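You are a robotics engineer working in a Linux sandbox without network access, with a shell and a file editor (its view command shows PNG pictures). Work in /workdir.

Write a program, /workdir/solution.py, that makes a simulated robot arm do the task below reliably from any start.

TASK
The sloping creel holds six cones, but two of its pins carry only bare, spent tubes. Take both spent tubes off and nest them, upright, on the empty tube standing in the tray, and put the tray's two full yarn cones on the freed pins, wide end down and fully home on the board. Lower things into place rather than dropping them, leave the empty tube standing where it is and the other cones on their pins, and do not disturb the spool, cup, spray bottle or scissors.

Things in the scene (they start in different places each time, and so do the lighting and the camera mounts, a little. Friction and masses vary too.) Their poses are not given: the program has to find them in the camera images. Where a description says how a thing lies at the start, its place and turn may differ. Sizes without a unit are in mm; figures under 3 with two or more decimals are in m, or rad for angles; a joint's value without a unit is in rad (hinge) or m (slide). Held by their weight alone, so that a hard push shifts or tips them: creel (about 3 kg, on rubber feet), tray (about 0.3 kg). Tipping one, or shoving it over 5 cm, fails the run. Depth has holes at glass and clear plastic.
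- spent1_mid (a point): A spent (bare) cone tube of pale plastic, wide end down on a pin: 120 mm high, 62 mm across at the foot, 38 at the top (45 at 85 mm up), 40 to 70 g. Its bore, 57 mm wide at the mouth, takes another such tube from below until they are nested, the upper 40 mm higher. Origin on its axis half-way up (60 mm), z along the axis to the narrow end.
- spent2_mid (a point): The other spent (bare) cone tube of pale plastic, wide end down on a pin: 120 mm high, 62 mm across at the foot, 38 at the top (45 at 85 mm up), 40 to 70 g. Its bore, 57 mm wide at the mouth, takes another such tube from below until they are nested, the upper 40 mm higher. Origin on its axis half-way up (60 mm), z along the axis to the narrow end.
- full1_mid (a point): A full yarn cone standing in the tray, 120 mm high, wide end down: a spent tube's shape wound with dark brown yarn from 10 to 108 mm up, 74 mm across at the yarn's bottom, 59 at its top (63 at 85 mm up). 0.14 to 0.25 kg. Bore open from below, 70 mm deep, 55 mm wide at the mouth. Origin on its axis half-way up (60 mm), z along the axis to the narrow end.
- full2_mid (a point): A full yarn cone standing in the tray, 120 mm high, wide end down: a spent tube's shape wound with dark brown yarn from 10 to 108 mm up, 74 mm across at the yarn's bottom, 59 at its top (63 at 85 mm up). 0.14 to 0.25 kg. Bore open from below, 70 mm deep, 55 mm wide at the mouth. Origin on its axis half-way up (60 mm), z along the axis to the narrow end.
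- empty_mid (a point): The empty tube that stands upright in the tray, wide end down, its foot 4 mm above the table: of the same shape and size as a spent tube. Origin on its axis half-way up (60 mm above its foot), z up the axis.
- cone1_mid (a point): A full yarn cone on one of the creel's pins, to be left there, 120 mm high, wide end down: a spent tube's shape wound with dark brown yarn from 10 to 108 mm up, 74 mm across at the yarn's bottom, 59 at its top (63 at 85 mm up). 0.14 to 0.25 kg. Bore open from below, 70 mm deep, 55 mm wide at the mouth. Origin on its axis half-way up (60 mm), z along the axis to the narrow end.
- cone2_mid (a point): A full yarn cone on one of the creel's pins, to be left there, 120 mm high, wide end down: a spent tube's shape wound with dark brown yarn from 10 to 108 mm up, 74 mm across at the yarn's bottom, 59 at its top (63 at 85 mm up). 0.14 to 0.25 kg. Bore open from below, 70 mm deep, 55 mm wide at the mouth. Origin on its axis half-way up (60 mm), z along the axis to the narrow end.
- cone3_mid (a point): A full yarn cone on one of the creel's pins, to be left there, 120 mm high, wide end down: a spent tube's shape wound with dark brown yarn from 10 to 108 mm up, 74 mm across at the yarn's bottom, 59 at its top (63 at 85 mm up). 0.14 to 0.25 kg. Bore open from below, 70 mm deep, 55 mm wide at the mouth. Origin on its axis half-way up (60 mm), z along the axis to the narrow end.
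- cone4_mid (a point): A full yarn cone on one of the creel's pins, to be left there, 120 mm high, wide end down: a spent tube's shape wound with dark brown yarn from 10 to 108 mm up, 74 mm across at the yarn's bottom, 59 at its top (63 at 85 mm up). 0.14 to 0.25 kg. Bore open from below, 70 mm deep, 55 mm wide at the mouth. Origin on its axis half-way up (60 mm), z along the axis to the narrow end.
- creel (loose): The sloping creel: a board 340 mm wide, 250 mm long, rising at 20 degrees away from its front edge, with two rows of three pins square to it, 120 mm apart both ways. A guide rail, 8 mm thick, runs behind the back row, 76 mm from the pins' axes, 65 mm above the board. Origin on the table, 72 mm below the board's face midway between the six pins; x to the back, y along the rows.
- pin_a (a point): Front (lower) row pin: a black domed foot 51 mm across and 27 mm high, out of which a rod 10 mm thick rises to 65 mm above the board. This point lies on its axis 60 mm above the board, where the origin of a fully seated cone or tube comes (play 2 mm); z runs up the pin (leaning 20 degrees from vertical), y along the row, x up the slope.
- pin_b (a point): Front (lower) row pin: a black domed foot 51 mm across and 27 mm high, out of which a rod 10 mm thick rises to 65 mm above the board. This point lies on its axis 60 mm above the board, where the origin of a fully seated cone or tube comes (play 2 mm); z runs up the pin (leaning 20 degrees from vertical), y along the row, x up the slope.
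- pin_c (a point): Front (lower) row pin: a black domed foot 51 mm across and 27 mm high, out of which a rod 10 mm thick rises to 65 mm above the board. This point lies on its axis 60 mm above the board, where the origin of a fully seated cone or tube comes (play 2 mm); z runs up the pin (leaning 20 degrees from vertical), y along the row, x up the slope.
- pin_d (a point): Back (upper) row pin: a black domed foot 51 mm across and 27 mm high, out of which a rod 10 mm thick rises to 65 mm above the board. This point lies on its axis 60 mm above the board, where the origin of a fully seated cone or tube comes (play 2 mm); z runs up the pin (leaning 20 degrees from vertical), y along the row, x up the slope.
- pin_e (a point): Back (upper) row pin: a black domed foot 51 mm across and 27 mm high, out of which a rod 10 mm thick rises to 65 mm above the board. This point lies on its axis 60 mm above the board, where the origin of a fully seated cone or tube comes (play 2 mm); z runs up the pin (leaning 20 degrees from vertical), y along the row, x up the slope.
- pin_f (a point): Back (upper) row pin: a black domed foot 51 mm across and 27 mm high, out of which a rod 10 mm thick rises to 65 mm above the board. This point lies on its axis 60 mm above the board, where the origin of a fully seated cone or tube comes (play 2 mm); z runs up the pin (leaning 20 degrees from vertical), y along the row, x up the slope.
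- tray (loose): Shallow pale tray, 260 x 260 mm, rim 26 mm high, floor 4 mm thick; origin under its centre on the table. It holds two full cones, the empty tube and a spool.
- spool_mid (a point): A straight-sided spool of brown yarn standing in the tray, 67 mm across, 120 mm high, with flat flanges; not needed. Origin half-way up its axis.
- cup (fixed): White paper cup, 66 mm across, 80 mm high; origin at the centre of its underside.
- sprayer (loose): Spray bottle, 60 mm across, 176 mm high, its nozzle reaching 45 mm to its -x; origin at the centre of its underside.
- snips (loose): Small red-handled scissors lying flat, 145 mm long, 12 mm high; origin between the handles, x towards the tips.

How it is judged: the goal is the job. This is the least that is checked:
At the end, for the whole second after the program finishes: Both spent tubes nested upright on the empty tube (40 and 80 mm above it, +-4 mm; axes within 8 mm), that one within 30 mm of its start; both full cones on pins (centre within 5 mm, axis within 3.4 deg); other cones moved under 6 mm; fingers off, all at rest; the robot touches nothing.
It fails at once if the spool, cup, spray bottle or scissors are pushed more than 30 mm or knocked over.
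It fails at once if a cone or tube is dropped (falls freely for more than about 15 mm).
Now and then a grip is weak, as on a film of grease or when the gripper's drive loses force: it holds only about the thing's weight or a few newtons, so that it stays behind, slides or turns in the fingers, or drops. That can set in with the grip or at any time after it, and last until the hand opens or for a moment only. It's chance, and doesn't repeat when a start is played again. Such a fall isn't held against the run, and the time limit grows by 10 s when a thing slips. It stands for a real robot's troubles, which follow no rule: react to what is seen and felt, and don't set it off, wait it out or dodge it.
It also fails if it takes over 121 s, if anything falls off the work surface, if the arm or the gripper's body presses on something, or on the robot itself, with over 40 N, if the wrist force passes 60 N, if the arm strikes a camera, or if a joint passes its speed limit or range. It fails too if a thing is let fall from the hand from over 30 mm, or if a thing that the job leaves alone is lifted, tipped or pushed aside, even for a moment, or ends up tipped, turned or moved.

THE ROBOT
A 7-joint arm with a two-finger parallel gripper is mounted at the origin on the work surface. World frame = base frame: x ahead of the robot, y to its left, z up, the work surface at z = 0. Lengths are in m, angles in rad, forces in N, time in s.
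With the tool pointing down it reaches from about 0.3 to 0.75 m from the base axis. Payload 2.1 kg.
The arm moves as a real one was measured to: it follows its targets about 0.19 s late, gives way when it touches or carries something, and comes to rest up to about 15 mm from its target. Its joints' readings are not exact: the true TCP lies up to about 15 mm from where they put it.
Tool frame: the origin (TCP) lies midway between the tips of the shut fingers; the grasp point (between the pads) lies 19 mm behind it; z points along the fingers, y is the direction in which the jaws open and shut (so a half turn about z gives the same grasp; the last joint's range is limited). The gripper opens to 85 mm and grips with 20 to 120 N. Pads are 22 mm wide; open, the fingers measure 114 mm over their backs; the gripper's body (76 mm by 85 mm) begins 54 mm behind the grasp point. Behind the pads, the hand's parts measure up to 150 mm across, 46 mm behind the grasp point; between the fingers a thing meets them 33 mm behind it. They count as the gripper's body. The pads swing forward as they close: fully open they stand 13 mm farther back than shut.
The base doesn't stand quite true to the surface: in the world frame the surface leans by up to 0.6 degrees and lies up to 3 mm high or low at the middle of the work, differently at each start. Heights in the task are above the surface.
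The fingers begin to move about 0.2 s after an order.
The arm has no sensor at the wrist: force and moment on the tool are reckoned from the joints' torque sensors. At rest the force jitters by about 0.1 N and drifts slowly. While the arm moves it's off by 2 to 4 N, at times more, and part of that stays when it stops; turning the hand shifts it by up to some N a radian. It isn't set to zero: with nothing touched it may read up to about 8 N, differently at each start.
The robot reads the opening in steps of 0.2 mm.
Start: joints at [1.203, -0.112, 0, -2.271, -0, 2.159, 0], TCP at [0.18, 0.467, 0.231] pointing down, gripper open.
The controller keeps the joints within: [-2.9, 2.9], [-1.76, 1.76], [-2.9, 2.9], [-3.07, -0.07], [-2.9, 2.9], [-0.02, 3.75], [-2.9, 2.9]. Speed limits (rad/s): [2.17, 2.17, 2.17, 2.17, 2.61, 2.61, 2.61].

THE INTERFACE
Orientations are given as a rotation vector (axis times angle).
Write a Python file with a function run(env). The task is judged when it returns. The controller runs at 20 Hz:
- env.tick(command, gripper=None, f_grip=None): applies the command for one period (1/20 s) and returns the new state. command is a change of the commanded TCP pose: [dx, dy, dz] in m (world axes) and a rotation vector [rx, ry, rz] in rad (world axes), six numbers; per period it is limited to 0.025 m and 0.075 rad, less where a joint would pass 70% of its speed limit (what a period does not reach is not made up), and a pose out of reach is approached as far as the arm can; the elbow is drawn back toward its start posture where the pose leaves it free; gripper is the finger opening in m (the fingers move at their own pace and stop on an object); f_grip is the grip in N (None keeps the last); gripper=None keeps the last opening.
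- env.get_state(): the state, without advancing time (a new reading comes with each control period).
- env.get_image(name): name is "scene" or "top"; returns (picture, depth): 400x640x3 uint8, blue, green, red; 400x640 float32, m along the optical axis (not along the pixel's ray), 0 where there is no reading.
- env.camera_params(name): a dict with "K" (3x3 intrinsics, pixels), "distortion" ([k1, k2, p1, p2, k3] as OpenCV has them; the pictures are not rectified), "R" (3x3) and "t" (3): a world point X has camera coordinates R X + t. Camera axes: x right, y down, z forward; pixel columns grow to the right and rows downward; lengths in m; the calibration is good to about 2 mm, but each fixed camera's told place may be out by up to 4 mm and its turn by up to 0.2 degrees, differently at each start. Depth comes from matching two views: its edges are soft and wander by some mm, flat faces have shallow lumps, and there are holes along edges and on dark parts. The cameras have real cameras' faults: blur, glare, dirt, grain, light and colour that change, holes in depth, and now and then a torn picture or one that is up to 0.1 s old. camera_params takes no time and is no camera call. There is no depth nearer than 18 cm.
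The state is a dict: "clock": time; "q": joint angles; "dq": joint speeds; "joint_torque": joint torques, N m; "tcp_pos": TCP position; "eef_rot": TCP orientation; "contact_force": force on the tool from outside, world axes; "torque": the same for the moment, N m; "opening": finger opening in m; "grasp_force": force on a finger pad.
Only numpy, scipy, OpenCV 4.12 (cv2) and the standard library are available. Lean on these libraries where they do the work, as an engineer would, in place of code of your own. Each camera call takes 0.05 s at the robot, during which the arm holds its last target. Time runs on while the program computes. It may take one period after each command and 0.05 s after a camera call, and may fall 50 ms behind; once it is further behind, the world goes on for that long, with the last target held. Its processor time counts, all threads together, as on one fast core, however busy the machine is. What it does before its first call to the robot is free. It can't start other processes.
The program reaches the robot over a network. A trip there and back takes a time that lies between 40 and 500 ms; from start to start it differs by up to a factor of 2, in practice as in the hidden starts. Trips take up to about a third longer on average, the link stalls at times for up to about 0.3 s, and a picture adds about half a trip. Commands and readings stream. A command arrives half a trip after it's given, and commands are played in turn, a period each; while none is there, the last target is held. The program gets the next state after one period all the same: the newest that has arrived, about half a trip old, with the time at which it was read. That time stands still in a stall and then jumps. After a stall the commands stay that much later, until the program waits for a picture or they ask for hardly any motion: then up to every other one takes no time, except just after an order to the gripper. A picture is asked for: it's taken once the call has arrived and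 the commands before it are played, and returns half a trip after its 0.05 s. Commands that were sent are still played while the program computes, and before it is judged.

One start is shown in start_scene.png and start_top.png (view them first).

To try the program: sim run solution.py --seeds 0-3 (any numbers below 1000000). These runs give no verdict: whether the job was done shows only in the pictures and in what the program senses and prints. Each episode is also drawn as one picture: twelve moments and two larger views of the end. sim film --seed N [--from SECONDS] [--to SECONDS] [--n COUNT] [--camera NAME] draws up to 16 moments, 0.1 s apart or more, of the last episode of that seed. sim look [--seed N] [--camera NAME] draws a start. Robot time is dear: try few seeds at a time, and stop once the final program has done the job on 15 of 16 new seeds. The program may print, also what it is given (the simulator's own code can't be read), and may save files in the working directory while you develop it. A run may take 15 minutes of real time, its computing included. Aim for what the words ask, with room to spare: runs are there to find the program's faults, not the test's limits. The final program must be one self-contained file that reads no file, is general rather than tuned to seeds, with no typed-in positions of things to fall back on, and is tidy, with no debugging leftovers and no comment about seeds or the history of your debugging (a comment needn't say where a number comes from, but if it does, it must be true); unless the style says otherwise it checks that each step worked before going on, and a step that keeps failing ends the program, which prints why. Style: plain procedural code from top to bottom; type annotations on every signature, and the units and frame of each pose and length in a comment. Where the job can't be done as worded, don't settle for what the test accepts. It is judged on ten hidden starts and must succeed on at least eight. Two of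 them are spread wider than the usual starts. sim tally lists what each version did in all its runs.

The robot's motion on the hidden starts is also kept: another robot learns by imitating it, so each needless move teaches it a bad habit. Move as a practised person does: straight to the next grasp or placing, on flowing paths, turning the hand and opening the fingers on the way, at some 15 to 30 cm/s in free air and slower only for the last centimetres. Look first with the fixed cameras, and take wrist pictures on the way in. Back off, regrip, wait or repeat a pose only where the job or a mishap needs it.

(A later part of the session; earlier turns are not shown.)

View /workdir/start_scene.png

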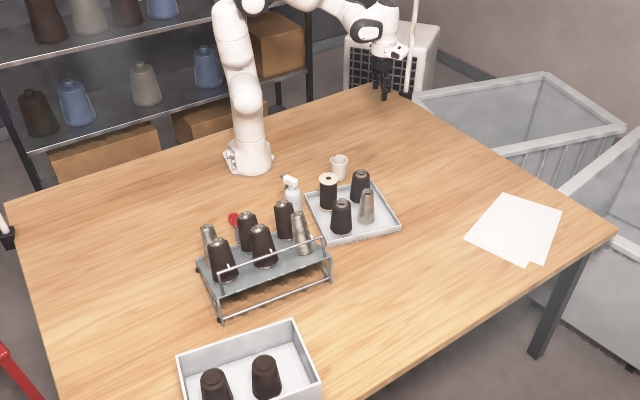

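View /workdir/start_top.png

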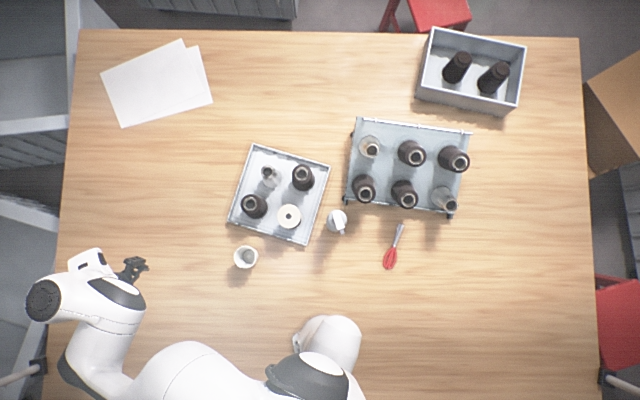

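```bash
cd /workdir; cat > solution.py <<'E'
"""Change the two spent tubes on a sloping creel for the two full yarn cones standing in a tray.

Both fixed cameras survey the scene once. Then, for each pin, its tube is nested on the stack in
the tray and a full cone is brought back. Above each destination one picture shows how the thing
sits in the hand; it is then lowered until it is felt to be home.

Units are m, rad, N and s. Three frames are used:
  table  the world frame as the cameras see it, levelled so that the work surface is z = 0;
  arm    the world frame as the joints' readings have it (table = arm + Robot.offset);
  tool   origin at the TCP, z along the fingers, y along the jaws' travel.
"""
from dataclasses import dataclass, field
from itertools import combinations, product
from typing import Any, Callable, Optional

import cv2
import numpy as np
from scipy import ndimage
from scipy.cluster.hierarchy import fclusterdata
from scipy.interpolate import interp1d
from scipy.optimize import least_squares
from scipy.spatial import cKDTree
from scipy.spatial.distance import pdist
from scipy.spatial.transform import Rotation, Slerp

Array = np.ndarray
UP = np.array([0.0, 0.0, 1.0])

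# The things. Shapes are frusta: (bottom height, top height, bottom radius, top radius), m from the foot.
SHAPES = {
    "tube": [(0.0, 0.120, 0.031, 0.019)],
    "cone": [(0.0, 0.120, 0.031, 0.019), (0.010, 0.108, 0.037, 0.0295)],
    "spool": [(0.0, 0.120, 0.0335, 0.0335)],
}
HEIGHT = 0.120          # m, of a tube, cone or spool
NEST_STEP = 0.040       # m between the feet of nested tubes
TRAY_FLOOR = 0.004      # m above the table
SLOPE = np.radians(20)  # of the creel's board
BOARD_HEIGHT = 0.072    # m above the table, midway between the pins
PIN_LENGTH = 0.065      # m above the board
# Feet of the pins, m, board frame: origin midway between them, x up the slope, y along the rows.
PINS = np.array([[x, y, 0.0] for x in (-0.06, 0.06) for y in (-0.12, 0.0, 0.12)])

# The arm: modified Denavit-Hartenberg rows (a in m, d in m, alpha in rad), the last one out to the TCP.
LINKS = [(0, 0.333, 0), (0, 0, -np.pi / 2), (0, 0.316, np.pi / 2), (0.0825, 0, np.pi / 2),
         (-0.0825, 0.384, -np.pi / 2), (0, 0, np.pi / 2), (0.088, 0.2804, np.pi / 2)]
JOINT_LOW = np.array([-2.8, -1.7, -2.8, -3.0, -2.8, 0.1, -2.8])   # rad, a little inside the range
JOINT_HIGH = np.array([2.8, 1.7, 2.8, -0.5, 2.8, 3.65, 2.8])      # rad; the elbow is kept from stretching
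JOINT_DRAG = np.array([0.002, 0.004, 0.0, 0.006, 0.021, 0.013, 0.012])  # rad a moving joint trails by
ELBOW_PULL = 0.025                      # share of the third joint's angle given up in each period
SAG = {"tube": 0.001, "cone": 0.003}    # m the hand sinks under a thing's weight
PERIOD = 0.05                           # s
MAX_LAG = 24                            # periods from a command to its showing in a reading, at most

# The hand. Outline points (m, tool frame) stand for it when paths are checked.
HAND_OUTLINE = np.array([(sx * x, sy * y, z) for sx, sy in product((-1, 1), repeat=2) for x, y, z in (
    (0.011, 0.03, -0.003), (0.011, 0.057, -0.013), (0.018, 0.075, -0.06), (0.018, 0.075, -0.10),
    (0.038, 0.02, -0.09), (0.03, 0.03, -0.14), (0.035, 0.035, -0.19))])
LUG_AXES = Rotation.from_euler("yz", [-0.337, np.pi / 4]).as_matrix()  # of the wrist's lug, tool frame
LINK_AXES = Rotation.from_euler("x", 0.7).as_matrix()                  # of an inner link, tool frame
OPEN = 0.085         # m between the pads
EMPTY = 0.030        # m between the pads: less than any part of a tube or cone
GRIP_FORCE = 70.0    # N
GRIP_HEIGHT = 0.075  # m from a thing's foot to the TCP

# Motion.
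FREE_SPEED = 0.28    # m/s
TURN_SPEED = 1.1     # rad/s
ROOM = 0.030         # m kept from obstacles where the start and the goal allow it
PULL = 0.085         # m a thing is lifted straight, which takes it clear of a pin
RETREAT = 0.050      # m the open hand is drawn straight back off a thing
APPROACH = 0.055     # m the open hand goes straight onto a thing
HOVER = 0.022        # m between a held thing and the pin or tube below it during the picture
TRIES = 4

# Height maps.
CELL = 0.008                        # m, side of a cell
MAP_CORNER = np.array([0.0, -0.8])  # m, table frame
MAP_SHAPE = (140, 200)              # cells along x and y


class StepFailed(Exception):
    """A step cannot be done; the message says why."""


@dataclass(eq=False)
class Thing:
    """A tube, cone or spool, or a place for one. In the table frame; in the tool frame if it is called `held`."""
    kind: str
    foot: Array  # m: centre of the wide end
    axis: Array  # unit vector towards the narrow end


@dataclass
class Job:
    """One thing to be moved."""
    thing: Thing
    place: Thing
    under: Optional[Thing]  # the tube it is nested on; None if it goes on a pin


@dataclass
class Camera:
    """A fixed camera, with the corrections that bring its depth into the table frame."""
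    centre: Array  # m, world frame
    rays: Array    # for each pixel, world frame, scaled to unit depth
    scale: float   # factor on the depth
    plane: Array   # the table as it is seen: z = plane . (x, y, 1), m, world frame
    shift: Array   # m, added last


@dataclass
class Scene:
    """What is known of the work area."""
    top: Camera
    side: Camera
    on_pins: list[Thing]  # as at the start; the poses of these and the next are kept up to date
    in_tray: list[Thing]
    solid: Array          # m, table frame: points on everything else


@dataclass
class Robot:
    """The link to the robot and the state of its steering."""
    env: Any
    state: dict
    home: tuple[Array, Rotation]  # the start pose (m, arm frame), which leaves both cameras a free view
    aim: Array                    # m, table frame: where the TCP is wanted
    aim_rot: Rotation             # tool frame to table frame, as wanted
    command: Array                # m, arm frame: where the TCP has been sent
    command_rot: Rotation         # tool frame to arm frame, as sent
    offset: Array = field(default_factory=np.zeros(3).copy)  # m, table frame minus arm frame near the hand
    trim: Array = field(default_factory=np.zeros(6).copy)    # m and rad, arm frame: the arm's standing error
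    drag: Array = field(default_factory=np.zeros(7).copy)    # share of JOINT_DRAG that each joint trails by
    lag_cost: Array = field(default_factory=np.zeros(MAX_LAG).copy)  # m^2: misfit of each possible lag
    history: list = field(default_factory=list)  # (pos in m, rot, trim axis) of late periods, arm frame
    stray: float = 0.0   # m the TCP was last read beside a straight approach
    width: float = 0.0   # m between the pads when the held thing was last located; 0 with an open hand
    taper: float = 0.0   # m of width lost for each m that the held thing slides


# ---------------------------------------------------------------- geometry

def unit(vector: Array) -> Array:
    return vector / np.linalg.norm(vector)


def across(vector: Array, axis: Array) -> Array:
    """The part of a vector that is square to a unit axis."""
    return vector - (vector @ axis) * axis


def cross_axes(axis: Array) -> Array:
    """Two unit vectors (rows) square to a unit axis and to each other."""
    first = unit(across(np.eye(3)[np.abs(axis).argmin()], axis))
    return np.array([first, np.cross(axis, first)])


def angle(first: Array, second: Array) -> float:
    """The angle (rad) between two unit vectors."""
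    return float(np.arccos(np.clip(first @ second, -1, 1)))


def middle(thing: Thing) -> Array:
    """The point (m, the thing's frame) half-way up a thing's axis."""
    return thing.foot + thing.axis * HEIGHT / 2


def thing_points(thing: Thing, rings: int) -> Array:
    """Rings of points (m, the thing's frame) on a thing's surface."""
    angles = np.linspace(0, 2 * np.pi, 12, endpoint=False)
    circle = np.c_[np.cos(angles), np.sin(angles)] @ cross_axes(thing.axis)
    low, high, r_low, r_high = SHAPES[thing.kind][-1]
    return np.vstack([thing.foot + height * thing.axis + np.interp(height, (low, high), (r_low, r_high)) * circle
                      for height in np.linspace(0, HEIGHT, rings)])


def thing_distance(points: Array, thing: Thing) -> Array:
    """Signed distance (m) of points (m, the thing's frame) from a thing's surface."""
    height = (points - thing.foot) @ thing.axis
    radius = np.linalg.norm(points - thing.foot - np.outer(height, thing.axis), axis=1)
    parts = []
    for low, high, r_low, r_high in SHAPES[thing.kind]:
        side = radius - np.interp(height, (low, high), (r_low, r_high))
        end = np.maximum(low - height, height - high)
        parts.append(np.hypot(side.clip(0), end.clip(0)) + np.maximum(side, end).clip(max=0))
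    return np.min(parts, axis=0)


def box_distance(points: Array, centre: tuple, half: tuple) -> Array:
    """Signed distance (m) of points from a box with this centre and these half sides (m, the box's axes)."""
    excess = np.abs(points - centre) - half
    return np.linalg.norm(excess.clip(0), axis=1) + excess.max(axis=1).clip(max=0)


def hand_distance(points: Array) -> Array:
    """Signed distance (m) of points (m, tool frame) from the wrist and the open gripper, as depth shows them."""
    x, y, z = points.T
    radial = np.c_[np.hypot(x, y), np.zeros(len(z)), z]
    half = np.c_[x, np.abs(y), z]
    return np.min([
        box_distance(radial, (0, 0, -0.2367), (0.0434, 1, 0.0633)),                      # wrist
        box_distance(points @ LUG_AXES, (-0.0215, 0, -0.1971), (0.04, 0.0347, 0.0148)),  # its lug
        box_distance(radial, (0, 0, -0.1476), (0.0358, 1, 0.0324)),                      # gripper's body
        box_distance(points, (0, 0, -0.095), (0.011, 0.0324, 0.033)),                    # palm
        box_distance(half, (0, 0.04, -0.101), (0.01, 0.02, 0.005)),                      # knuckles
        box_distance(half, (0, 0.0645, -0.079), (0.0164, 0.0035, 0.03)),                 # outer links
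        box_distance(half @ LINK_AXES, (0, -0.0285, -0.0798), (0.018, 0.022, 0.004)),    # inner links
        box_distance(half, (0, 0.048, -0.035), (0.01, 0.005, 0.022)),                    # fingertips
    ], axis=0)


def board_frame(creel: Array) -> tuple[Array, Array]:
    """The board's origin (m) and axes, table frame, for a creel pose: x and y in m, yaw in tens of rad."""
    return np.r_[creel[:2], BOARD_HEIGHT], Rotation.from_euler("yz", [-SLOPE, 10 * creel[2]]).as_matrix()


def creel_things(creel: Array, kinds: list[str]) -> list[Thing]:
    """Things of these kinds, seated on the pins of a creel with this pose (see board_frame)."""
    origin, axes = board_frame(creel)
    return [Thing(kind, origin + axes @ pin, axes[:, 2]) for kind, pin in zip(kinds, PINS)]


# ---------------------------------------------------------------- depth pictures

def depth_points(camera: Camera, depth: Array, max_step: float = np.inf) -> Array:
    """Points (m, table frame) of a depth picture over the work area, but for those on edges over max_step (m)."""
    kernel = np.ones((3, 3), np.uint8)
    step = cv2.dilate(depth, kernel) - cv2.erode(np.where(depth > 0, depth, np.float32(9)), kernel)
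    valid = (depth > 0) & (step < max_step)
    points = camera.centre + camera.rays[valid] * (camera.scale * depth[valid, None])
    points[:, 2] -= points[:, :2] @ camera.plane[:2] + camera.plane[2]
    points += camera.shift
    x, y, z = points.T
    return points[(x > 0.0) & (x < 1.1) & (np.abs(y) < 0.79) & (z > -0.04) & (np.hypot(x, y) > 0.2)]


def set_up_camera(params: dict, depth: Array) -> Camera:
    """Take a camera's depth scale and the table's lean from the bare table in a depth picture."""
    pixels = np.indices(depth.shape, np.float32)[::-1].reshape(2, -1).T
    flat = cv2.undistortPoints(pixels[:, None].copy(), params["K"], params["distortion"])[:, 0]
    rays = np.c_[flat, np.ones(len(flat))] @ params["R"]
    camera = Camera(-params["R"].T @ params["t"], rays.reshape(*depth.shape, 3), 1.0, np.zeros(3), np.zeros(3))
    points = depth_points(camera, depth)[::7]
    points = points[(points[:, 0] < 0.85) & (np.abs(points[:, 1]) < 0.55) & (points[:, 2] < 0.04)]
    if len(points) < 500:
        raise StepFailed("a camera does not show the table")
    camera.scale = camera.centre[2] / (camera.centre[2] - np.median(points[:, 2]))
    points = camera.centre + (points - camera.centre) * camera.scale
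    design = np.c_[points[:, :2], np.ones(len(points))]
    for tolerance in (0.015, 0.008):
        on_table = np.abs(design @ camera.plane - points[:, 2]) < tolerance
        camera.plane = np.linalg.lstsq(design[on_table], points[on_table, 2], rcond=None)[0]
    return camera


def raised(points: Array) -> Array:
    """The points (m, table frame) that lie above the table and no higher than a loaded creel."""
    return points[(points[:, 2] > 0.014) & (points[:, 2] < 0.225)]


def thinned(points: Array) -> Array:
    """One point (m, table frame) to each cube of side CELL, lone points left out."""
    points = points[np.unique(np.round(points / CELL) @ (1.0, 1e3, 1e6), return_index=True)[1]]
    return points[cKDTree(points).query(points, 6)[0][:, -1] < 2 * CELL]


def without(points: Array, things: list[Thing]) -> Array:
    """The points (m, table frame) that belong to none of these things."""
    for thing in things:
        points = points[thing_distance(points, thing) > 0.015]
    return points


def near(points: Array, thing: Thing, margin: float, lowest: float = 0.025) -> Array:
    """The points (m, table frame) within a margin (m) of a thing, from `lowest` (m) above its foot upwards."""
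    points = points[np.abs(points - middle(thing)).max(axis=1) < 0.08 + margin]
    return points[(thing_distance(points, thing) < margin) & ((points - thing.foot) @ thing.axis > lowest)]


def height_map(points: Array) -> Array:
    """Greatest height (m) of the points (m, table frame) in each cell, small holes closed."""
    cells = ((points[:, :2] - MAP_CORNER) / CELL).astype(int).clip(0, np.array(MAP_SHAPE) - 1)
    heights = np.zeros(MAP_SHAPE, np.float32)
    np.maximum.at(heights, tuple(cells.T), points[:, 2].astype(np.float32))
    return ndimage.grey_closing(heights, size=2)


def is_missing(views: list[tuple[Camera, Array]], thing: Thing) -> bool:
    """Whether cameras, each with its points (m, table frame), see right through where a thing should be."""
    hits = misses = 0
    for camera, points in views:
        rays = points - camera.centre - camera.shift
        ranges = np.linalg.norm(rays, axis=1)
        for height in (0.035, 0.06, 0.085, 0.1):
            target = thing.foot + height * thing.axis - camera.centre - camera.shift
            distance = np.linalg.norm(target)
            beyond = ranges[rays @ target > ranges * distance * np.cos(0.011 / distance)] - distance
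            hits += np.sum((beyond < 0.005) & (beyond > -0.07))
            misses += np.sum(beyond > 0.015)
    return misses > 15 + 0.3 * hits


# ---------------------------------------------------------------- fitting shapes

def robust_fit(residuals: Callable, start: Array, *args: Any) -> Array:
    """Minimise residuals (m) over parameters of the size of lengths (m), discounting stray points."""
    return least_squares(residuals, start, args=args, loss="cauchy", f_scale=0.005, x_scale=0.01,
                         ftol=1e-3, max_nfev=15).x


def surface_errors(points: Array, thing: Thing) -> Array:
    """How far (m) depth points (m, table frame) are from a thing. Depth rounds it off and dips into its top."""
    distance = thing_distance(points, thing) + 0.001
    return np.where((points - thing.foot) @ thing.axis > 0.095, distance.clip(0), distance)


def support(points: Array, thing: Thing) -> float:
    """A soft count of the points (m, table frame) that lie on a thing's surface."""
    return float(np.exp(-(thing_distance(near(points, thing, 0.015, -0.015), thing) / 0.005) ** 2).sum())


def moved(thing: Thing, change: Array) -> Thing:
    """A thing shifted across its axis (change[:2]), leant (change[2:4]) and slid along it (change[4]), in m."""
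    change = np.pad(change, (0, 5 - len(change)))
    sideways = cross_axes(thing.axis)
    axis = unit(thing.axis + change[2:4] @ sideways / (HEIGHT / 2))
    centre = middle(thing) + change[:2] @ sideways + change[4] * thing.axis
    return Thing(thing.kind, centre - axis * HEIGHT / 2, axis)


def thing_residuals(change: Array, points: Array, thing: Thing) -> Array:
    return np.r_[surface_errors(points, moved(thing, change)), 0.1 * change]


def fit_thing(points: Array, guess: Thing, freedoms: int, lowest: float = 0.025) -> Thing:
    """Fit a thing to points (m, table frame) from `lowest` (m) up it, with the first 2 or all 5 of `moved`."""
    for margin in (0.020, 0.012):
        group = near(points, guess, margin, lowest)
        guess = moved(guess, robust_fit(thing_residuals, np.zeros(freedoms), group, guess))
    return guess


def best_fit(points: Array, guesses: list[Thing]) -> Thing:
    """The best of the free fits to points (m, table frame) that start from several guesses."""
    fits = [fit_thing(points, guess, 5, -0.02) for guess in guesses]
    return fits[int(np.argmax([support(points, fit) for fit in fits]))]


def creel_residuals(creel: Array, groups: list[Array], kinds: list[str]) -> Array:
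    return np.concatenate([surface_errors(*pair) for pair in zip(groups, creel_things(creel, kinds))])


def fit_creel(points: Array, creel: Array, kinds: list[str]) -> Array:
    """Refine a creel pose (see board_frame) on the points (m, table frame) of what its pins carry."""
    for margin in (0.022, 0.012):
        groups = [near(points, thing, margin) for thing in creel_things(creel, kinds)]
        if sum(map(len, groups)) < 300:
            raise StepFailed("no creel is to be seen")
        creel = robust_fit(creel_residuals, creel, groups, kinds)
    return creel


# ---------------------------------------------------------------- the survey

def find_creel(heights: Array) -> Array:
    """A rough creel pose (see board_frame), from matching the loaded board to a height map at every yaw."""
    reach = 28  # cells from the template's centre to its edge
    x, y = (np.indices((2 * reach + 1,) * 2) - reach) * CELL
    model = BOARD_HEIGHT + x * np.tan(SLOPE)
    for thing in creel_things(np.zeros(3), ["cone"] * 6):
        top = thing.foot + 0.105 * thing.axis
        model[np.hypot(x - top[0], y - top[1]) < 0.03] = top[2]
    layers = np.dstack([model, (np.abs(x) < 0.115) & (np.abs(y) < 0.17)]).astype(np.float32)
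    costs, poses = [], []
    for degrees in range(-180, 180, 6):
        turned = cv2.warpAffine(layers, cv2.getRotationMatrix2D((reach, reach), degrees, 1), x.shape)
        mask = (turned[..., 1] > 0.99).astype(np.float32)
        cost = cv2.matchTemplate(heights, turned[..., 0].copy(), cv2.TM_SQDIFF, mask=mask) / mask.sum()
        cell = np.array(np.unravel_index(cost.argmin(), cost.shape))
        costs.append(cost.min())
        poses.append(np.r_[MAP_CORNER + (cell + reach + 0.5) * CELL, np.radians(degrees) / 10])
    return poses[int(np.argmin(costs))]


def top_size(top: Array, place: Thing) -> tuple[float, float]:
    """Radius and height (m) of the top of what is in a place, from the top camera's points (m, table frame)."""
    points = near(top, Thing("spool", place.foot, place.axis), 0.015, 0.09)
    if len(points) < 20:
        raise StepFailed("the top of a tube or cone is not to be seen")
    flat = points @ cross_axes(place.axis).T
    radii = np.linalg.norm(flat - flat.mean(axis=0), axis=1)
    return float(np.quantile(radii, 0.8)), float(np.median((points - place.foot) @ place.axis))


def find_tray_things(top: Array, creel: Array) -> list[Thing]:
    """The tray's tube, cones and spool, roughly: the closest four things of their height off the creel."""
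    heights = height_map(top)
    origin, axes = board_frame(creel)
    labels, count = ndimage.label(ndimage.binary_opening(heights > 0.095, np.ones((2, 2))))
    found = []
    for label in range(1, count + 1):
        cells = np.argwhere(labels == label)
        foot = np.r_[MAP_CORNER + (cells.mean(axis=0) + 0.5) * CELL, TRAY_FLOOR]
        on_creel = np.all(np.abs((foot - origin) @ axes)[:2] < (0.16, 0.18))
        if not on_creel and 12 <= len(cells) <= 100 and np.quantile(heights[labels == label], 0.9) < 0.145:
            found.append(Thing("cone", foot, UP))
    groups = list(combinations(found, 4))
    spans = [pdist([thing.foot for thing in group]).max() for group in groups]
    if min(spans, default=np.inf) > 0.3:
        raise StepFailed("the four things in the tray are not to be seen")
    things = list(groups[int(np.argmin(spans))])
    radii, tops = np.array([top_size(top, thing) for thing in things]).T
    if tops.argmax() == radii.argmin() or np.diff(np.sort(radii))[0] < 0.002:
        raise StepFailed("the things in the tray cannot be told apart")
    things[tops.argmax()].kind = "spool"  # the only one whose top is closed
    things[radii.argmin()].kind = "tube"
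    return things


def solid_points(scene: Scene, top_depth: Array, side_depth: Array) -> Array:
    """Points (m, table frame) on all that stands on the table, but for the tubes, the cones and the spool."""
    points = np.r_[depth_points(scene.top, top_depth, 0.03), depth_points(scene.side, side_depth, 0.03)]
    return without(thinned(raised(points)), scene.on_pins + scene.in_tray)


def survey(env: Any, top_depth: Array, side_depth: Array) -> Scene:
    """Find the creel, the tray's things and the obstacles in a depth picture from each camera."""
    top_camera = set_up_camera(env.camera_params("top"), top_depth)
    side_camera = set_up_camera(env.camera_params("scene"), side_depth)
    top, side = raised(depth_points(top_camera, top_depth)), raised(depth_points(side_camera, side_depth))
    creel = fit_creel(top, find_creel(height_map(top)), ["cone"] * 6)
    radii = [top_size(top, place)[0] for place in creel_things(creel, ["cone"] * 6)]
    if np.diff(np.sort(radii))[1] < 0.002:
        raise StepFailed("the spent tubes cannot be told from the full cones")
    kinds = ["tube" if radius <= sorted(radii)[1] else "cone" for radius in radii]
    creel = fit_creel(top, creel, kinds)
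    side_camera.shift[:2] = (creel - fit_creel(side, creel, kinds))[:2]
    points = np.r_[top, side + side_camera.shift]
    scene = Scene(top_camera, side_camera, creel_things(fit_creel(points, creel, kinds), kinds),
                  [fit_thing(points, thing, 2) for thing in find_tray_things(top, creel)], np.empty((0, 3)))
    scene.solid = solid_points(scene, top_depth, side_depth)
    return scene


def obstacles(scene: Scene, *skip: Optional[Thing]) -> Array:
    """Points (m, table frame) on everything but the things to skip."""
    return np.vstack([scene.solid] + [thing_points(thing, 8) for thing in scene.on_pins + scene.in_tray
                                      if thing not in skip])


# ---------------------------------------------------------------- the arm

def arm_pose(joints: Array) -> tuple[Array, Array, Array]:
    """The TCP's place (m), the tool's axes and the Jacobian, arm frame, for joint angles (rad)."""
    frame, frames = np.eye(4), []
    for (a, d, alpha), joint in zip(LINKS, joints):
        ca, sa, c, s = np.cos(alpha), np.sin(alpha), np.cos(joint), np.sin(joint)
        frame = frame @ [[c, -s, 0, a], [s * ca, c * ca, -sa, -d * sa], [s * sa, c * sa, ca, d * ca], [0, 0, 0, 1]]
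        frames.append(frame)
    axes, origins = np.array(frames)[:, :3, 2], np.array(frames)[:, :3, 3]
    return frame[:3, 3], frame[:3, :3], np.r_[np.cross(axes, frame[:3, 3] - origins).T, axes.T]


def joint_step(joints: Array, jacobian: Array, motion: Array, pull: float) -> Array:
    """The joints' change (rad) for a small TCP motion (m and rad, arm frame), the elbow being drawn back."""
    inverse = jacobian.T @ np.linalg.inv(jacobian @ jacobian.T + 1e-4 * np.eye(6))
    return inverse @ motion - pull * joints[2] * (np.eye(7) - inverse @ jacobian)[:, 2]


def difference(pos: Array, rot: Rotation, from_pos: Array, from_rot: Rotation) -> Array:
    """The motion (m and rad, the poses' frame) that leads to a pose from another."""
    return np.r_[pos - from_pos, (rot * from_rot.inv()).as_rotvec()]


def limited(motion: Array, shift: float, turn: float) -> Array:
    """A motion (m and rad) cut down to at most this shift (m) and this turn (rad)."""
    return motion / max(1.0, np.linalg.norm(motion[:3]) / shift, np.linalg.norm(motion[3:]) / turn)


def reachable(robot: Robot, pos: Array, rot: Rotation) -> bool:
    """Whether the arm can go from where it is to a TCP pose (m, table frame) within its joints' range."""
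    joints = robot.state["q"]
    for _ in range(30):
        at, axes, jacobian = arm_pose(joints)
        motion = difference(pos - robot.offset, rot, at, Rotation.from_matrix(axes))
        if np.abs(motion).max() < 0.002:
            return bool(np.all((JOINT_LOW < joints) & (joints < JOINT_HIGH)))
        joints = joints + joint_step(joints, jacobian, limited(motion, 0.07, 0.25), 0.15)
    return False


def tool_pose(robot: Robot) -> tuple[Array, Rotation]:
    """The TCP's pose (m, table frame) as it was last read."""
    return robot.state["tcp_pos"] + robot.offset, Rotation.from_rotvec(robot.state["eef_rot"])


def update_trim(robot: Robot) -> None:
    """Compare the newest reading with the command it answers, and trim the error across a straight approach."""
    pos, rot = robot.state["tcp_pos"], Rotation.from_rotvec(robot.state["eef_rot"])
    sent = np.array([entry[0] for entry in robot.history])
    robot.lag_cost = 0.98 * robot.lag_cost + np.sum((pos - robot.trim[:3] - sent) ** 2, axis=1)
    sent_pos, sent_rot, axis = robot.history[int(robot.lag_cost.argmin())]
    if axis is not None:
        error = difference(pos, rot, sent_pos, sent_rot) - robot.trim
        robot.trim = robot.trim + 0.12 * np.r_[across(error[:3], axis), error[3:]]
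        robot.stray = float(np.linalg.norm(across(pos + robot.offset - robot.aim, axis)))


def send(robot: Robot, pos: Array, rot: Rotation, opening: Optional[float] = None,
         trim_axis: Optional[Array] = None) -> None:
    """Steer for one period towards a TCP pose (m, table frame), making up for the joints' friction."""
    jacobian = arm_pose(robot.state["q"])[2]
    travel = joint_step(robot.state["q"], jacobian, difference(pos, rot, robot.aim, robot.aim_rot), ELBOW_PULL)
    robot.drag += (np.sign(travel) - robot.drag) * (1 - np.exp(-np.abs(travel) / 0.015))
    lead = jacobian @ (JOINT_DRAG * robot.drag)
    robot.aim, robot.aim_rot = pos, rot
    pos, rot = pos - robot.offset - robot.trim[:3], Rotation.from_rotvec(-robot.trim[3:]) * rot
    robot.history = ([(pos, rot, trim_axis)] + (robot.history or [(pos, rot, None)] * MAX_LAG))[:MAX_LAG]
    motion = difference(pos + lead[:3], Rotation.from_rotvec(lead[3:]) * rot, robot.command, robot.command_rot)
    motion = limited(motion, 0.02, 0.07)
    robot.command = robot.command + motion[:3]
    robot.command_rot = Rotation.from_rotvec(motion[3:]) * robot.command_rot
    clock = robot.state["clock"]
    robot.state = robot.env.tick(motion, gripper=opening, f_grip=None if opening is None else GRIP_FORCE)
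    if robot.state["clock"] > clock:
        update_trim(robot)


def hold(robot: Robot, seconds: float, trim_axis: Optional[Array] = None) -> None:
    for _ in range(round(seconds / PERIOD)):
        send(robot, robot.aim, robot.aim_rot, None, trim_axis)


def slide(robot: Robot) -> float:
    """How far (m) the held thing has slid out of the fingers, which close in on its taper as it does."""
    loss = robot.width - robot.state["opening"]
    return min(loss / robot.taper, 0.035) if robot.width and loss > 0.001 else 0.0


def is_lost(robot: Robot) -> bool:
    """Whether the fingers have closed on nothing."""
    return robot.width > 0 and robot.state["opening"] < EMPTY


def timing(path: Array, rots: Rotation, speeds: Array) -> Array:
    """For each period, the fractional index reached on a path (m) with these top speeds (m/s), rest to rest."""
    steps = np.diff(path, axis=0)
    lengths = np.linalg.norm(steps, axis=1) + 1e-7
    turns = (rots[1:] * rots[:-1].inv()).magnitude() + 1e-9
    bends = np.linalg.norm(np.diff(steps / lengths[:, None], axis=0), axis=1) / lengths[1:] + 1e-9
    speeds = np.minimum(speeds, np.r_[0, np.minimum(np.sqrt(0.7 / bends), TURN_SPEED * lengths[1:] / turns[1:]), 0])
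    for i in range(1, len(path)):
        speeds[i] = min(speeds[i], np.sqrt(speeds[i - 1] ** 2 + 2 * 0.6 * lengths[i - 1]))
    for i in reversed(range(len(path) - 1)):
        speeds[i] = min(speeds[i], np.sqrt(speeds[i + 1] ** 2 + 2 * 0.45 * lengths[i]))
    times = np.r_[0, np.cumsum(2 * lengths / (speeds[1:] + speeds[:-1]))]
    return np.interp(np.arange(1, times[-1] / PERIOD + 1) * PERIOD, times, np.arange(len(path)))


def follow(robot: Robot, path: Array, rots: Rotation, speeds: Array, axis: Optional[Array] = None,
           trimmed: Optional[Array] = None, stop_forces: Optional[Array] = None) -> bool:
    """Move the TCP along a path (m, table frame); False if a force or the loss of the held thing cuts it short.

    At the points marked `trimmed` the error across `axis` is corrected. Each point may have a force (N)
    along that axis at which to stop. A held thing that slides is kept at its planned height."""
    indices = timing(path, rots, speeds)
    knots = np.arange(len(path))
    forces, lift = [], 0.0
    for index, pos, rot in zip(indices.astype(int), interp1d(knots, path, axis=0)(indices), Slerp(knots, rots)(indices)):
        if stop_forces is None:
            lift += np.clip(slide(robot) - lift, 0, 0.004)
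        send(robot, pos - lift * rot.apply(UP), rot, None, axis if trimmed is not None and trimmed[index] else None)
        if is_lost(robot):
            return False
        if stop_forces is not None and np.isfinite(stop_forces[index]):
            forces.append(robot.state["contact_force"] @ axis)
            if len(forces) > 8 and np.median(forces[-3:]) - np.median(forces[:-3]) > stop_forces[index]:
                return False
    return True


def glide(robot: Robot, end: Array, speed: float) -> bool:
    """Move the TCP straight to a point (m, table frame) at up to a speed (m/s)."""
    return follow(robot, np.linspace(robot.aim, end, 20), Rotation.concatenate([robot.aim_rot] * 20), np.full(20, speed))


# ---------------------------------------------------------------- planning

def choose_pose(robot: Robot, helds: list[Thing], place: Thing, points: Array,
                rise: float) -> tuple[Array, Rotation, Thing]:
    """The best TCP pose (m, table frame) for a thing at a place, and which of the ways of holding it goes with it.

    It has room among the obstacles' points (m, table frame), takes little turning, keeps the thing's weight
    from twisting it between the pads, and can be reached, also `rise` (m) higher."""
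    points = points[np.linalg.norm(points - middle(place), axis=1) < 0.22]
    costs, options = [], []
    for held, spin in product(helds, np.radians(np.arange(0, 360, 10))):
        rot = Rotation.from_rotvec(spin * place.axis) * Rotation.align_vectors([place.axis], [held.axis])[0]
        pos = place.foot - rot.apply(held.foot)
        jaws, back = rot.apply([0, 1, 0]), -rot.apply(UP)
        turn = (rot * robot.aim_rot.inv()).magnitude()
        if back[2] < 0.35 or turn > 2.6 or (pos + rot.apply(HAND_OUTLINE))[:, 2].min() < TRAY_FLOOR:
            continue
        local = rot.apply(points - pos, inverse=True)
        room = hand_distance(np.r_[local, local + 0.04 * UP]).min(initial=ROOM)
        twist = abs(np.cross(place.axis, UP) @ jaws)
        if room > 0.004:
            costs.append(-room + 0.005 * turn + 0.025 * twist + 0.01 * angle(back, UP) + 0.03 * angle(held.axis, -UP))
            options.append((pos, rot, held))
    for index in np.argsort(costs):
        pos, rot, held = options[index]
        if reachable(robot, pos, rot) and reachable(robot, pos + rise * UP, rot):
            return pos, rot, held
    raise StepFailed(f"the hand has no room or reach for the {place.kind} at {place.foot.round(3)} m")


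def plan_arc(start: Array, start_rot: Rotation, out: Array, end: Array, end_rot: Rotation, back: Array,
             body: Array, points: Array) -> tuple[Array, Rotation]:
    """The lowest smooth arc (m, table frame) that leaves along `out`, arrives against `back`, and keeps the
    points of a body (m, tool frame) clear of the obstacles' points (m, table frame)."""
    u = np.linspace(0, 1, 61)[:, None]
    rots = Slerp([0, 1], Rotation.concatenate([start_rot, end_rot]))((u * u * (3 - 2 * u))[:, 0].clip(0, 1))
    bodies = np.einsum("nij,mj->nmi", rots[::2].as_matrix(), body)
    tree = cKDTree(points)
    best, best_spare = None, -np.inf
    for first, last in sorted(product((0.04, 0.08, 0.12, 0.17, 0.23, 0.3), repeat=2), key=np.linalg.norm):
        path = ((1 - u) ** 3 * start + 3 * u * (1 - u) ** 2 * (start + first * out)
                + 3 * u ** 2 * (1 - u) * (end + last * back) + u ** 3 * end)
        room = tree.query(path[::2, None] + bodies, distance_upper_bound=2 * ROOM)[0].min(axis=1)
        wanted = np.minimum(room[0] + 0.1 * np.linalg.norm(path[::2] - start, axis=1),
                            room[-1] + 0.1 * np.linalg.norm(path[::2] - end, axis=1))
        spare = np.min(room - np.minimum(wanted - 0.004, ROOM))
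        if spare > best_spare + 0.002:
            best, best_spare = path, spare
        if spare >= 0:
            break
    return best, rots


def travel(robot: Robot, out: Array, pull: float, end: Array, rot: Rotation, back: Array, approach: float,
           body: Array, points: Array, feel: bool = False) -> bool:
    """One flowing move to a TCP pose (m, table frame): `pull` (m) straight along `out`, an arc over the
    obstacles, then `approach` (m) straight in against `back`, stopping at a touch if it is to feel."""
    arc, rots = plan_arc(robot.aim + pull * out, robot.aim_rot, out, end + approach * back, rot, back, body, points)
    lead_in = np.linspace(robot.aim, arc[0], int(pull / 0.004), endpoint=False)
    lead_out = np.linspace(end, arc[-1], int(approach / 0.003), endpoint=False)[::-1]
    path = np.r_[lead_in, arc, lead_out]
    on_arc = np.arange(len(path)) - len(lead_in)
    straight_in = on_arc >= len(arc) - 1
    return follow(robot, path, rots[on_arc.clip(0, len(arc) - 1)], np.where(straight_in, 0.07, FREE_SPEED),
                  back, straight_in, np.where(straight_in, 8.0, np.inf) if feel else None)


# ---------------------------------------------------------------- seeing the hand and what it holds

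def hand_residuals(offset: Array, points: Array, rot: Rotation) -> Array:
    return hand_distance(rot.apply(points - offset, inverse=True))


def locate_hand(robot: Robot, points: Array) -> bool:
    """Measure Robot.offset on the scene camera's points (m, table frame); False if the hand is not seen."""
    rot = Rotation.from_rotvec(robot.state["eef_rot"])
    lowest = -0.02 if robot.state["opening"] > 0.08 else -0.115  # m, tool z: the model's fingers are wide open
    points = points[np.abs(points - robot.state["tcp_pos"]).max(axis=1) < 0.3] - robot.state["tcp_pos"]
    offset = robot.offset
    for margin in (0.035, 0.015, 0.010):
        local = rot.apply(points - offset, inverse=True)
        points = points[(local[:, 2] > -0.235) & (local[:, 2] < lowest) & (hand_distance(local) < margin)]
        if len(points) < 150:
            return False
        offset = robust_fit(hand_residuals, offset, points[::2], rot)
    robot.aim = robot.aim + offset - robot.offset
    robot.offset = offset
    return True


def look(robot: Robot, scene: Scene) -> Array:
    """Let the hand come to rest, measure where it truly is, and return the scene's points (m, table frame)."""
    hold(robot, 0.35)
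    for _ in range(TRIES):
        points = depth_points(scene.side, robot.env.get_image("scene")[1])
        robot.state = robot.env.get_state()
        if locate_hand(robot, points):
            robot.trim = robot.trim + difference(*tool_pose(robot), robot.aim, robot.aim_rot)
            robot.aim, robot.aim_rot = tool_pose(robot)
            robot.history = []
            return points
    raise StepFailed("the scene camera does not show the hand")


def locate_held(robot: Robot, scene: Scene, points: Array, held: Thing) -> Thing:
    """How a thing sits in the hand (m, tool frame), from how it was taken and the scene's points (m, table frame)."""
    pos, rot = tool_pose(robot)
    points = points[np.linalg.norm(points - pos, axis=1) < 0.16]
    local = rot.apply(points - pos, inverse=True)
    points = points[(local[:, 2] > 0.005) | (np.abs(local[:, 0]) > 0.022)]
    foot = held.foot - slide(robot) * held.axis
    expected = Thing(held.kind, pos + rot.apply(foot), rot.apply(held.axis))
    seen = fit_thing(points, expected, 2, 0.0)
    shift = seen.foot - expected.foot
    if slide(robot) or np.linalg.norm(shift) > 0.007 or angle(held.axis, -UP) > 0.1 or not fits(points, seen):
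        turns = [rot * Rotation.from_euler("y", turn) for turn in (-0.5, 0.0, 0.5)]
        free = best_fit(points, [Thing(held.kind, pos + turn.apply(foot), turn.apply(held.axis)) for turn in turns])
        if angle(free.axis, expected.axis) > 0.15 or abs((free.foot - expected.foot) @ free.axis) > 0.008:
            return Thing(held.kind, rot.apply(free.foot - pos, inverse=True), rot.apply(free.axis, inverse=True))
    view = unit(across(seen.foot - scene.side.centre, seen.axis))
    shift -= 0.5 * (shift @ view) * view  # along the line of sight, depth is no better than the grasp itself
    return Thing(held.kind, foot + rot.apply(shift, inverse=True), held.axis)


def fits(points: Array, thing: Thing) -> bool:
    """Whether the points (m, table frame) about a thing are many and lie on its surface."""
    return support(points, thing) > max(60, 0.55 * len(near(points, thing, 0.015, -0.015)))


# ---------------------------------------------------------------- taking and placing

def ways_to_hold(thing: Thing) -> list[Thing]:
    """A thing as it may be held (m, tool frame): by its top if it stands, at a slant if it has fallen over."""
    if angle(thing.axis, UP) < 0.7:
        return [Thing(thing.kind, GRIP_HEIGHT * UP, -UP)]
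    axes = Rotation.from_euler("y", np.array([-1.1, -0.85, -0.6, 0.6, 0.85, 1.1])[:, None]).apply(-UP)
    return [Thing(thing.kind, -0.012 * UP - 0.088 * axis, axis) for axis in axes]


def close_hand(robot: Robot, kind: str) -> bool:
    """Grip; True if the fingers stop firmly on something as wide as a thing of this kind."""
    send(robot, robot.aim, robot.aim_rot, 0.0)
    for _ in range(30):
        hold(robot, PERIOD)
        if robot.state["grasp_force"] > 0.7 * GRIP_FORCE:
            break
    hold(robot, PERIOD)
    low, high, r_low, r_high = SHAPES[kind][-1]
    robot.width, robot.taper = robot.state["opening"], 2 * (r_low - r_high) / (high - low)
    robot.trim[2] -= SAG[kind]
    return robot.state["grasp_force"] > 0.5 * GRIP_FORCE and 2 * r_high - 0.005 < robot.width < 2 * r_low


def open_hand(robot: Robot, kind: str) -> None:
    """Ease off any pressure on a thing of this kind, and let go of it."""
    width, robot.width = robot.state["opening"], 0.0
    robot.trim[2] += SAG[kind]
    send(robot, robot.aim, robot.aim_rot, OPEN)
    for _ in range(40):
        hold(robot, PERIOD)
        if robot.state["opening"] > min(width + 0.004, OPEN - 0.002):
            return
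    raise StepFailed("the gripper does not open")


def pick(robot: Robot, scene: Scene, thing: Thing, retreat: float, look_first: bool) -> Optional[Thing]:
    """Draw the hand back by `retreat` (m), go and grip a thing; return it as held (m, tool frame), or None."""
    pos, rot, held = choose_pose(robot, ways_to_hold(thing), thing, obstacles(scene, thing), PULL)
    back = -rot.apply(UP)
    out = -robot.aim_rot.apply(UP) if retreat else unit(pos + 0.2 * back - robot.aim)
    if look_first:
        travel(robot, out, retreat, pos + (APPROACH + 0.01) * back, rot, back, 0.0, HAND_OUTLINE, obstacles(scene))
        look(robot, scene)
        arrived = descend(robot, pos, rot, back, False)
    else:
        arrived = travel(robot, out, retreat, pos, rot, back, APPROACH, HAND_OUTLINE, obstacles(scene), feel=True)
    if not arrived:
        print(f"the hand met something on its way onto the {thing.kind}")
        return None
    for _ in range(20):
        if robot.stray > 0.005:
            hold(robot, PERIOD, back)
    for _ in range(2):
        if close_hand(robot, thing.kind):
            rise = (tool_pose(robot)[0] - pos) @ back
            return Thing(held.kind, held.foot + rise * UP, held.axis)
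        print(f"the grip on the {thing.kind} is not sound")
        open_hand(robot, thing.kind)
    return None


def descend(robot: Robot, end: Array, rot: Rotation, axis: Array, seat: bool) -> bool:
    """Line the TCP up over a pose (m, table frame) and lower it there, down an axis; False if it meets something.

    To seat a thing, go on slowly past the pose until it is felt to bear."""
    start = (robot.aim - end) @ axis
    heights = np.arange(start, -0.018 if seat else 0.0, -0.001)  # m above the pose
    share = np.sin(np.pi / 2 * np.clip((start - heights) / 0.014, 0, 1)) ** 2
    path = end + np.outer(heights, axis) + np.outer(1 - share, across(robot.aim - end, axis))
    rots = Slerp([0, 1], Rotation.concatenate([robot.aim_rot, rot]))(share)
    if not seat:
        return follow(robot, path, rots, np.full(len(path), 0.08), axis, share == 1, np.full(len(path), 8.0))
    speeds = np.interp(heights, (-0.004, 0.004, 0.025, start - 0.04, start - 0.025), (0.012, 0.025, 0.1, 0.1, 0.05))
    return follow(robot, path, rots, speeds, axis, (share == 1) & (heights > 0.03), np.where(heights > -0.002, 7.0, 3.0))


def follow_stack(points: Array, job: Job) -> None:
    """Move a tube's place onto the stack as the scene camera's points (m, table frame) show it now."""
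    shift = fit_thing(points[points[:, 2] < job.under.foot[2] + HEIGHT], job.under, 2).foot - job.under.foot
    job.under.foot = job.under.foot + shift * (1.0 if np.linalg.norm(shift) > 0.008 else 0.4)
    job.place.foot = job.under.foot + NEST_STEP * UP


def deliver(robot: Robot, scene: Scene, job: Job, held: Thing) -> bool:
    """Carry a held thing (m, tool frame) to its place, seat it and let go; False if it is lost on the way."""
    thing, place = job.thing, job.place
    entry = HOVER + (PIN_LENGTH if job.under is None else HEIGHT - NEST_STEP)  # m above the seat
    out, pull = (thing.axis if angle(thing.axis, UP) < 0.7 else UP), PULL
    rot, lined_up = robot.aim_rot, False
    for _ in range(TRIES + 1):
        if lined_up:
            glide(robot, place.foot + entry * place.axis - rot.apply(held.foot), 0.15)
        else:
            pos, rot, _ = choose_pose(robot, [held], place, obstacles(scene, thing, job.under), entry)
            travel(robot, out, pull, pos + entry * place.axis, rot, place.axis, 0.0,
                   np.r_[HAND_OUTLINE, thing_points(held, 3)], obstacles(scene, thing))
        points = None if is_lost(robot) else look(robot, scene)
        if is_lost(robot):
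            return False
        held = locate_held(robot, scene, points, held)
        robot.width = robot.state["opening"]
        if job.under is not None:
            if is_missing([(scene.side, points)], job.under):
                raise StepFailed("the tube to nest on no longer stands in its place")
            follow_stack(points, job)
        lined_up = angle(rot.apply(held.axis), place.axis) < 0.15
        if not lined_up:
            print(f"the {thing.kind} has turned in the fingers")
            out, pull = place.axis, 0.0
            continue
        seat = place.foot - rot.apply(held.foot)
        descend(robot, seat, rot, place.axis, True)
        if is_lost(robot):
            return False
        pos = tool_pose(robot)[0]
        if (pos - seat) @ place.axis - slide(robot) < 0.010:
            robot.aim = robot.aim + 0.7 * ((pos - robot.aim) @ place.axis) * place.axis
            open_hand(robot, thing.kind)
            thing.foot, thing.axis = place.foot, place.axis
            return True
        print(f"the {thing.kind} stopped short of its seat")
    raise StepFailed(f"the {thing.kind} will not go home at {place.foot.round(3)} m")


# ---------------------------------------------------------------- mishaps

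def find_stray(points: Array, kind: str) -> Thing:
    """A tube or cone, standing or lying, among points (m, table frame) that nothing else accounts for."""
    seeds = thinned(points) if len(points) > 60 else points[:0]
    if len(seeds) < 25:
        raise StepFailed(f"the fallen {kind} is not to be seen")
    labels = fclusterdata(seeds, 2 * CELL, criterion="distance")
    cluster = seeds[labels == np.bincount(labels).argmax()]
    centre = cluster.mean(axis=0) - 0.012 * UP
    axes = [UP] + [np.array([np.cos(yaw), np.sin(yaw), 0.0]) for yaw in np.arange(8) * np.pi / 4]
    points = points[np.linalg.norm(points - centre, axis=1) < 0.11]
    thing = best_fit(points, [Thing(kind, centre - axis * HEIGHT / 2, axis) for axis in axes])
    if support(points, thing) < 80:
        raise StepFailed(f"the fallen {kind} cannot be made out")
    if angle(thing.axis, UP) < 0.2 and thing.foot[2] < 0.02:
        return fit_thing(points, Thing(kind, np.r_[middle(thing)[:2], TRAY_FLOOR], UP), 2)
    return thing


def search(robot: Robot, scene: Scene, jobs: list[Job]) -> None:
    """Clear the cameras' view and find again every thing of the jobs that is not where it was."""
    travel(robot, UP, 0.0, robot.home[0] + 0.06 * UP, robot.home[1], UP, 0.0, HAND_OUTLINE, obstacles(scene))
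    hold(robot, 0.3)
    depths = robot.env.get_image("top")[1], robot.env.get_image("scene")[1]
    views = [(camera, depth_points(camera, depth)) for camera, depth in zip((scene.top, scene.side), depths)]
    points = raised(np.vstack([view[1] for view in views]))
    strays = [job.thing for job in jobs if is_missing(views, job.thing)]
    others = [thing for thing in scene.on_pins + scene.in_tray if thing not in strays]
    for thing in others:
        if thing.axis is UP:
            thing.foot = fit_thing(points, thing, 2).foot
    points = without(points, others)
    points = points[cKDTree(scene.solid).query(points)[0] > 0.012]
    for thing in strays:
        found = find_stray(points, thing.kind)
        thing.foot, thing.axis = found.foot, found.axis
        points = without(points, [thing])
    for job in jobs:
        if job.under is not None and job.under not in strays:
            job.place.foot = job.under.foot + NEST_STEP * UP


def is_placed(job: Job) -> bool:
    return np.linalg.norm(middle(job.thing) - middle(job.place)) < 0.008 and angle(job.thing.axis, job.place.axis) < 0.15


def do_job(robot: Robot, scene: Scene, job: Job, jobs: list[Job], first: bool) -> None:
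    """Move one thing to its place, fetching it again if it stays behind or falls."""
    retreat, look_first = (0.0 if first else RETREAT), first
    for _ in range(TRIES):
        held = pick(robot, scene, job.thing, retreat, look_first)
        if held is None:
            glide(robot, robot.aim - APPROACH * robot.aim_rot.apply(UP), 0.15)
        elif deliver(robot, scene, job, held):
            return
        else:
            print(f"the {job.thing.kind} slipped out of the fingers")
            open_hand(robot, job.thing.kind)
        points = look(robot, scene)
        seen = fit_thing(points, job.thing, 2)
        if is_missing([(scene.side, points)], job.thing) or not fits(points, seen):
            glide(robot, robot.aim - 0.02 * robot.aim_rot.apply(UP), FREE_SPEED)
            search(robot, scene, jobs)
            if is_placed(job):
                return
        elif np.linalg.norm(seen.foot - job.thing.foot) > 0.005:
            job.thing.foot = seen.foot
        retreat, look_first = 0.0, True
    raise StepFailed(f"the {job.thing.kind} could not be brought to its place in {TRIES} tries")


# ---------------------------------------------------------------- the task

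def first_look(robot: Robot) -> Scene:
    """Survey the scene, with fresh pictures if one is faulty, and take a first measure of the hand."""
    for tries_left in reversed(range(TRIES)):
        top_depth, side_depth = robot.env.get_image("top")[1], robot.env.get_image("scene")[1]
        try:
            scene = survey(robot.env, top_depth, side_depth)
            break
        except StepFailed:
            if not tries_left:
                raise
    locate_hand(robot, depth_points(scene.side, side_depth))
    scene.solid = scene.solid[np.linalg.norm(scene.solid - robot.aim, axis=1) > 0.09]
    return scene


def plan_jobs(robot: Robot, scene: Scene) -> list[Job]:
    """Tube out, cone back, pin by pin. The nearer tube goes first, and the cone closer to the growing stack."""
    tubes = [thing for thing in scene.on_pins if thing.kind == "tube"]
    cones = [thing for thing in scene.in_tray if thing.kind == "cone"]
    under = next(thing for thing in scene.in_tray if thing.kind == "tube")
    tube_order = np.argsort([np.linalg.norm(tube.foot - robot.aim) for tube in tubes])
    cone_order = np.argsort([np.linalg.norm(cone.foot - under.foot) for cone in cones])
    jobs, foot = [], under.foot
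    for tube, cone in ((tubes[i], cones[k]) for i, k in zip(tube_order, cone_order)):
        foot = foot + NEST_STEP * UP
        jobs += [Job(tube, Thing("tube", foot, UP), under), Job(cone, Thing("cone", tube.foot, tube.axis), None)]
        under = tube
    return jobs


def change_cones(robot: Robot) -> None:
    """Do the four moves, then draw back and see that everything has stayed where it was put."""
    scene = first_look(robot)
    jobs = plan_jobs(robot, scene)
    for round_number in range(2):
        for index, job in enumerate([job for job in jobs if not is_placed(job)]):
            do_job(robot, scene, job, jobs, first=index == 0)
        glide(robot, robot.aim - 0.09 * robot.aim_rot.apply(UP), FREE_SPEED)
        views = [(scene.side, look(robot, scene))]
        if any(is_missing(views, job.place) for job in jobs):
            search(robot, scene, jobs)
        if all(is_placed(job) for job in jobs):
            return
    raise StepFailed("a tube or cone does not stay in its place")


def run(env: Any) -> None:
    state = env.get_state()
    pos, rot = np.array(state["tcp_pos"]), Rotation.from_rotvec(state["eef_rot"])  # m, arm frame
    try:
        change_cones(Robot(env, state, (pos, rot), pos, rot, pos, rot))
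        print("Done: both spent tubes are nested and both full cones are on their pins.")
    except StepFailed as failure:
        print(f"Stopped: {failure}.")
E
cat > tail.py <<'E'


# ---- dev instrumentation
import pickle as _pk, time as _tm
LOG=[];SHOTS=[];PH=[''];EV=[];RB=[None]
class _Env:
    def __init__(s,e):s.e=e
    def __getattr__(s,k):return getattr(s.e,k)
    def tick(s,c,gripper=None,f_grip=None):
        st=s.e.tick(c,gripper=gripper,f_grip=f_grip);r=RB[0]
        LOG.append(dict(st,cmd=r.command,cmd_rot=r.command_rot.as_rotvec(),aim=r.aim-r.offset,aim_rot=r.aim_rot.as_rotvec(),ph=PH[0],g=gripper,lag=int(r.lag_cost.argmin()),trim=r.trim.copy(),off=r.offset));return st
    def get_image(s,n):
        im,d=s.e.get_image(n);SHOTS.append(dict(n=n,img=im,depth=d,s=s.e.get_state(),i=len(LOG),ph=PH[0]));return im,d
def _wrap(name,post=None,ph=True):
    f=globals()[name]
    def g(*a,**k):
        old=PH[0]
        if ph:PH[0]=name
        if a and isinstance(a[0],Robot):RB[0]=a[0]
        r=f(*a,**k);PH[0]=old
        if post:post(r,*a,**k)
        return r
    globals()[name]=g
def _p(*a):print('  %.1f'%RB[0].state['clock'],*a)
def _close(r,robot,kind):
    p,R=tool_pose(robot);_p('grip',kind,r,'err',R.apply(p-robot.aim,inverse=True)*1e3,'w %.1f f %.0f'%(robot.width*1e3,robot.state['grasp_force']),'yaw %.0f'%np.degrees(np.arctan2(*R.apply([1,0,0])[1::-1])))
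def _held(r,robot,scene,pts,held):
    _p('held',r.foot*1e3,r.axis*57,'was',held.foot*1e3,'off',robot.offset*1e3,'w %.1f'%(robot.state['opening']*1e3));EV.append(('held',len(SHOTS)-1,held.__dict__.copy(),r.__dict__.copy(),robot.offset))
def _desc(r,robot,end,rot,axis,seat):
    if seat:_p('seat',r,'err',rot.apply(tool_pose(robot)[0]-end,inverse=True)*1e3,'over %.1f'%((end-robot.aim)@axis*1e3))
def _stray(r,*a):_p('stray',r.foot*1e3,r.axis*57)
_wrap('first_look');_wrap('travel');_wrap('look');_wrap('glide');_wrap('open_hand');_wrap('close_hand',_close);_wrap('locate_held',_held);_wrap('descend',_desc);_wrap('find_stray',_stray)
_run=run
def run(env):
    np.set_printoptions(precision=1,suppress=True,linewidth=200)
    try:_run(_Env(env))
    finally:
        f='data/r%d.pkl'%(_tm.time()*1000);print(f)
        _pk.dump(dict(log=LOG,shots=SHOTS,ev=EV,top_p=env.camera_params('top'),scene_p=env.camera_params('scene')),open(f,'wb'))
E
cat > fake.py <<'E'
# offline kinematic dry run of the planner on saved start pictures (no physics)
import solution as S,pickle,glob,numpy as np,time,sys
from scipy.spatial.transform import Rotation as Ro
np.set_printoptions(precision=2,suppress=True,linewidth=200)
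class Env:
    def __init__(s,d):s.d=d;s.st=dict(d['state']);s.q=s.st['q'].copy();s.p=s.st['tcp_pos'].copy();s.R=Ro.from_rotvec(s.st['eef_rot']);s.Q=[];s.P=[];s.w=.045
    def camera_params(s,n):return s.d[n+'_p']
    def get_image(s,n):return s.d[n][0]
    def get_state(s):return s.st
    def tick(s,c,gripper=None,f_grip=None):
        s.p=s.p+c[:3];s.R=Ro.from_rotvec(c[3:])*s.R
        for k in(.025,0):
            x,A,J=S.arm_pose(s.q);s.q=s.q+S.joint_step(s.q,J,S.difference(s.p,s.R,x,Ro.from_matrix(A)),k)
        s.st=dict(s.st,clock=s.st['clock']+.05,q=s.q,tcp_pos=s.p,eef_rot=s.R.as_rotvec());s.Q.append(s.q);s.P.append(s.p)
        if gripper is not None:s.st.update(opening=gripper or s.w,grasp_force=0 if gripper else 70)
        return s.st
S.look=lambda r,s:np.zeros((0,3));S.locate_held=lambda r,s,p,h:h;S.follow_stack=lambda *a:None
ch=S.close_hand
def close(r,k):r.env.w=.045 if k=='tube' else .06;Y.append(round(np.degrees(np.arctan2(*r.aim_rot.apply([1,0,0])[1::-1]))));return ch(r,k)
S.close_hand=close
pa=S.plan_arc
def arc(start,sr,out,end,er,back,body,points):
    t=time.process_time();p,r=pa(start,sr,out,end,er,back,body,points);t=time.process_time()-t
    room=S.cKDTree(points).query(p[:,None]+np.einsum('nij,mj->nmi',r.as_matrix(),body))[0].min()
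    A.append('%d/%d/%d'%(p[:,2].max()*1e3,room*1e3,t*1e3));return p,r
S.plan_arc=arc
for f in sorted(glob.glob('data/g*.pkl')):
    e=Env(pickle.load(open(f,'rb')));Y=[];A=[];S.run(e);Q=np.array(e.Q)
    print('  t %.1f'%e.st['clock'],Y,*A,'q4max %.2f q7 %.1f dq %.2f'%(Q[:,3].max(),abs(Q[:,6]).max(),abs(np.diff(Q,axis=0)).max()*20))
E
OMP_NUM_THREADS=1 python3 fake.py | grep -v ^Done
```

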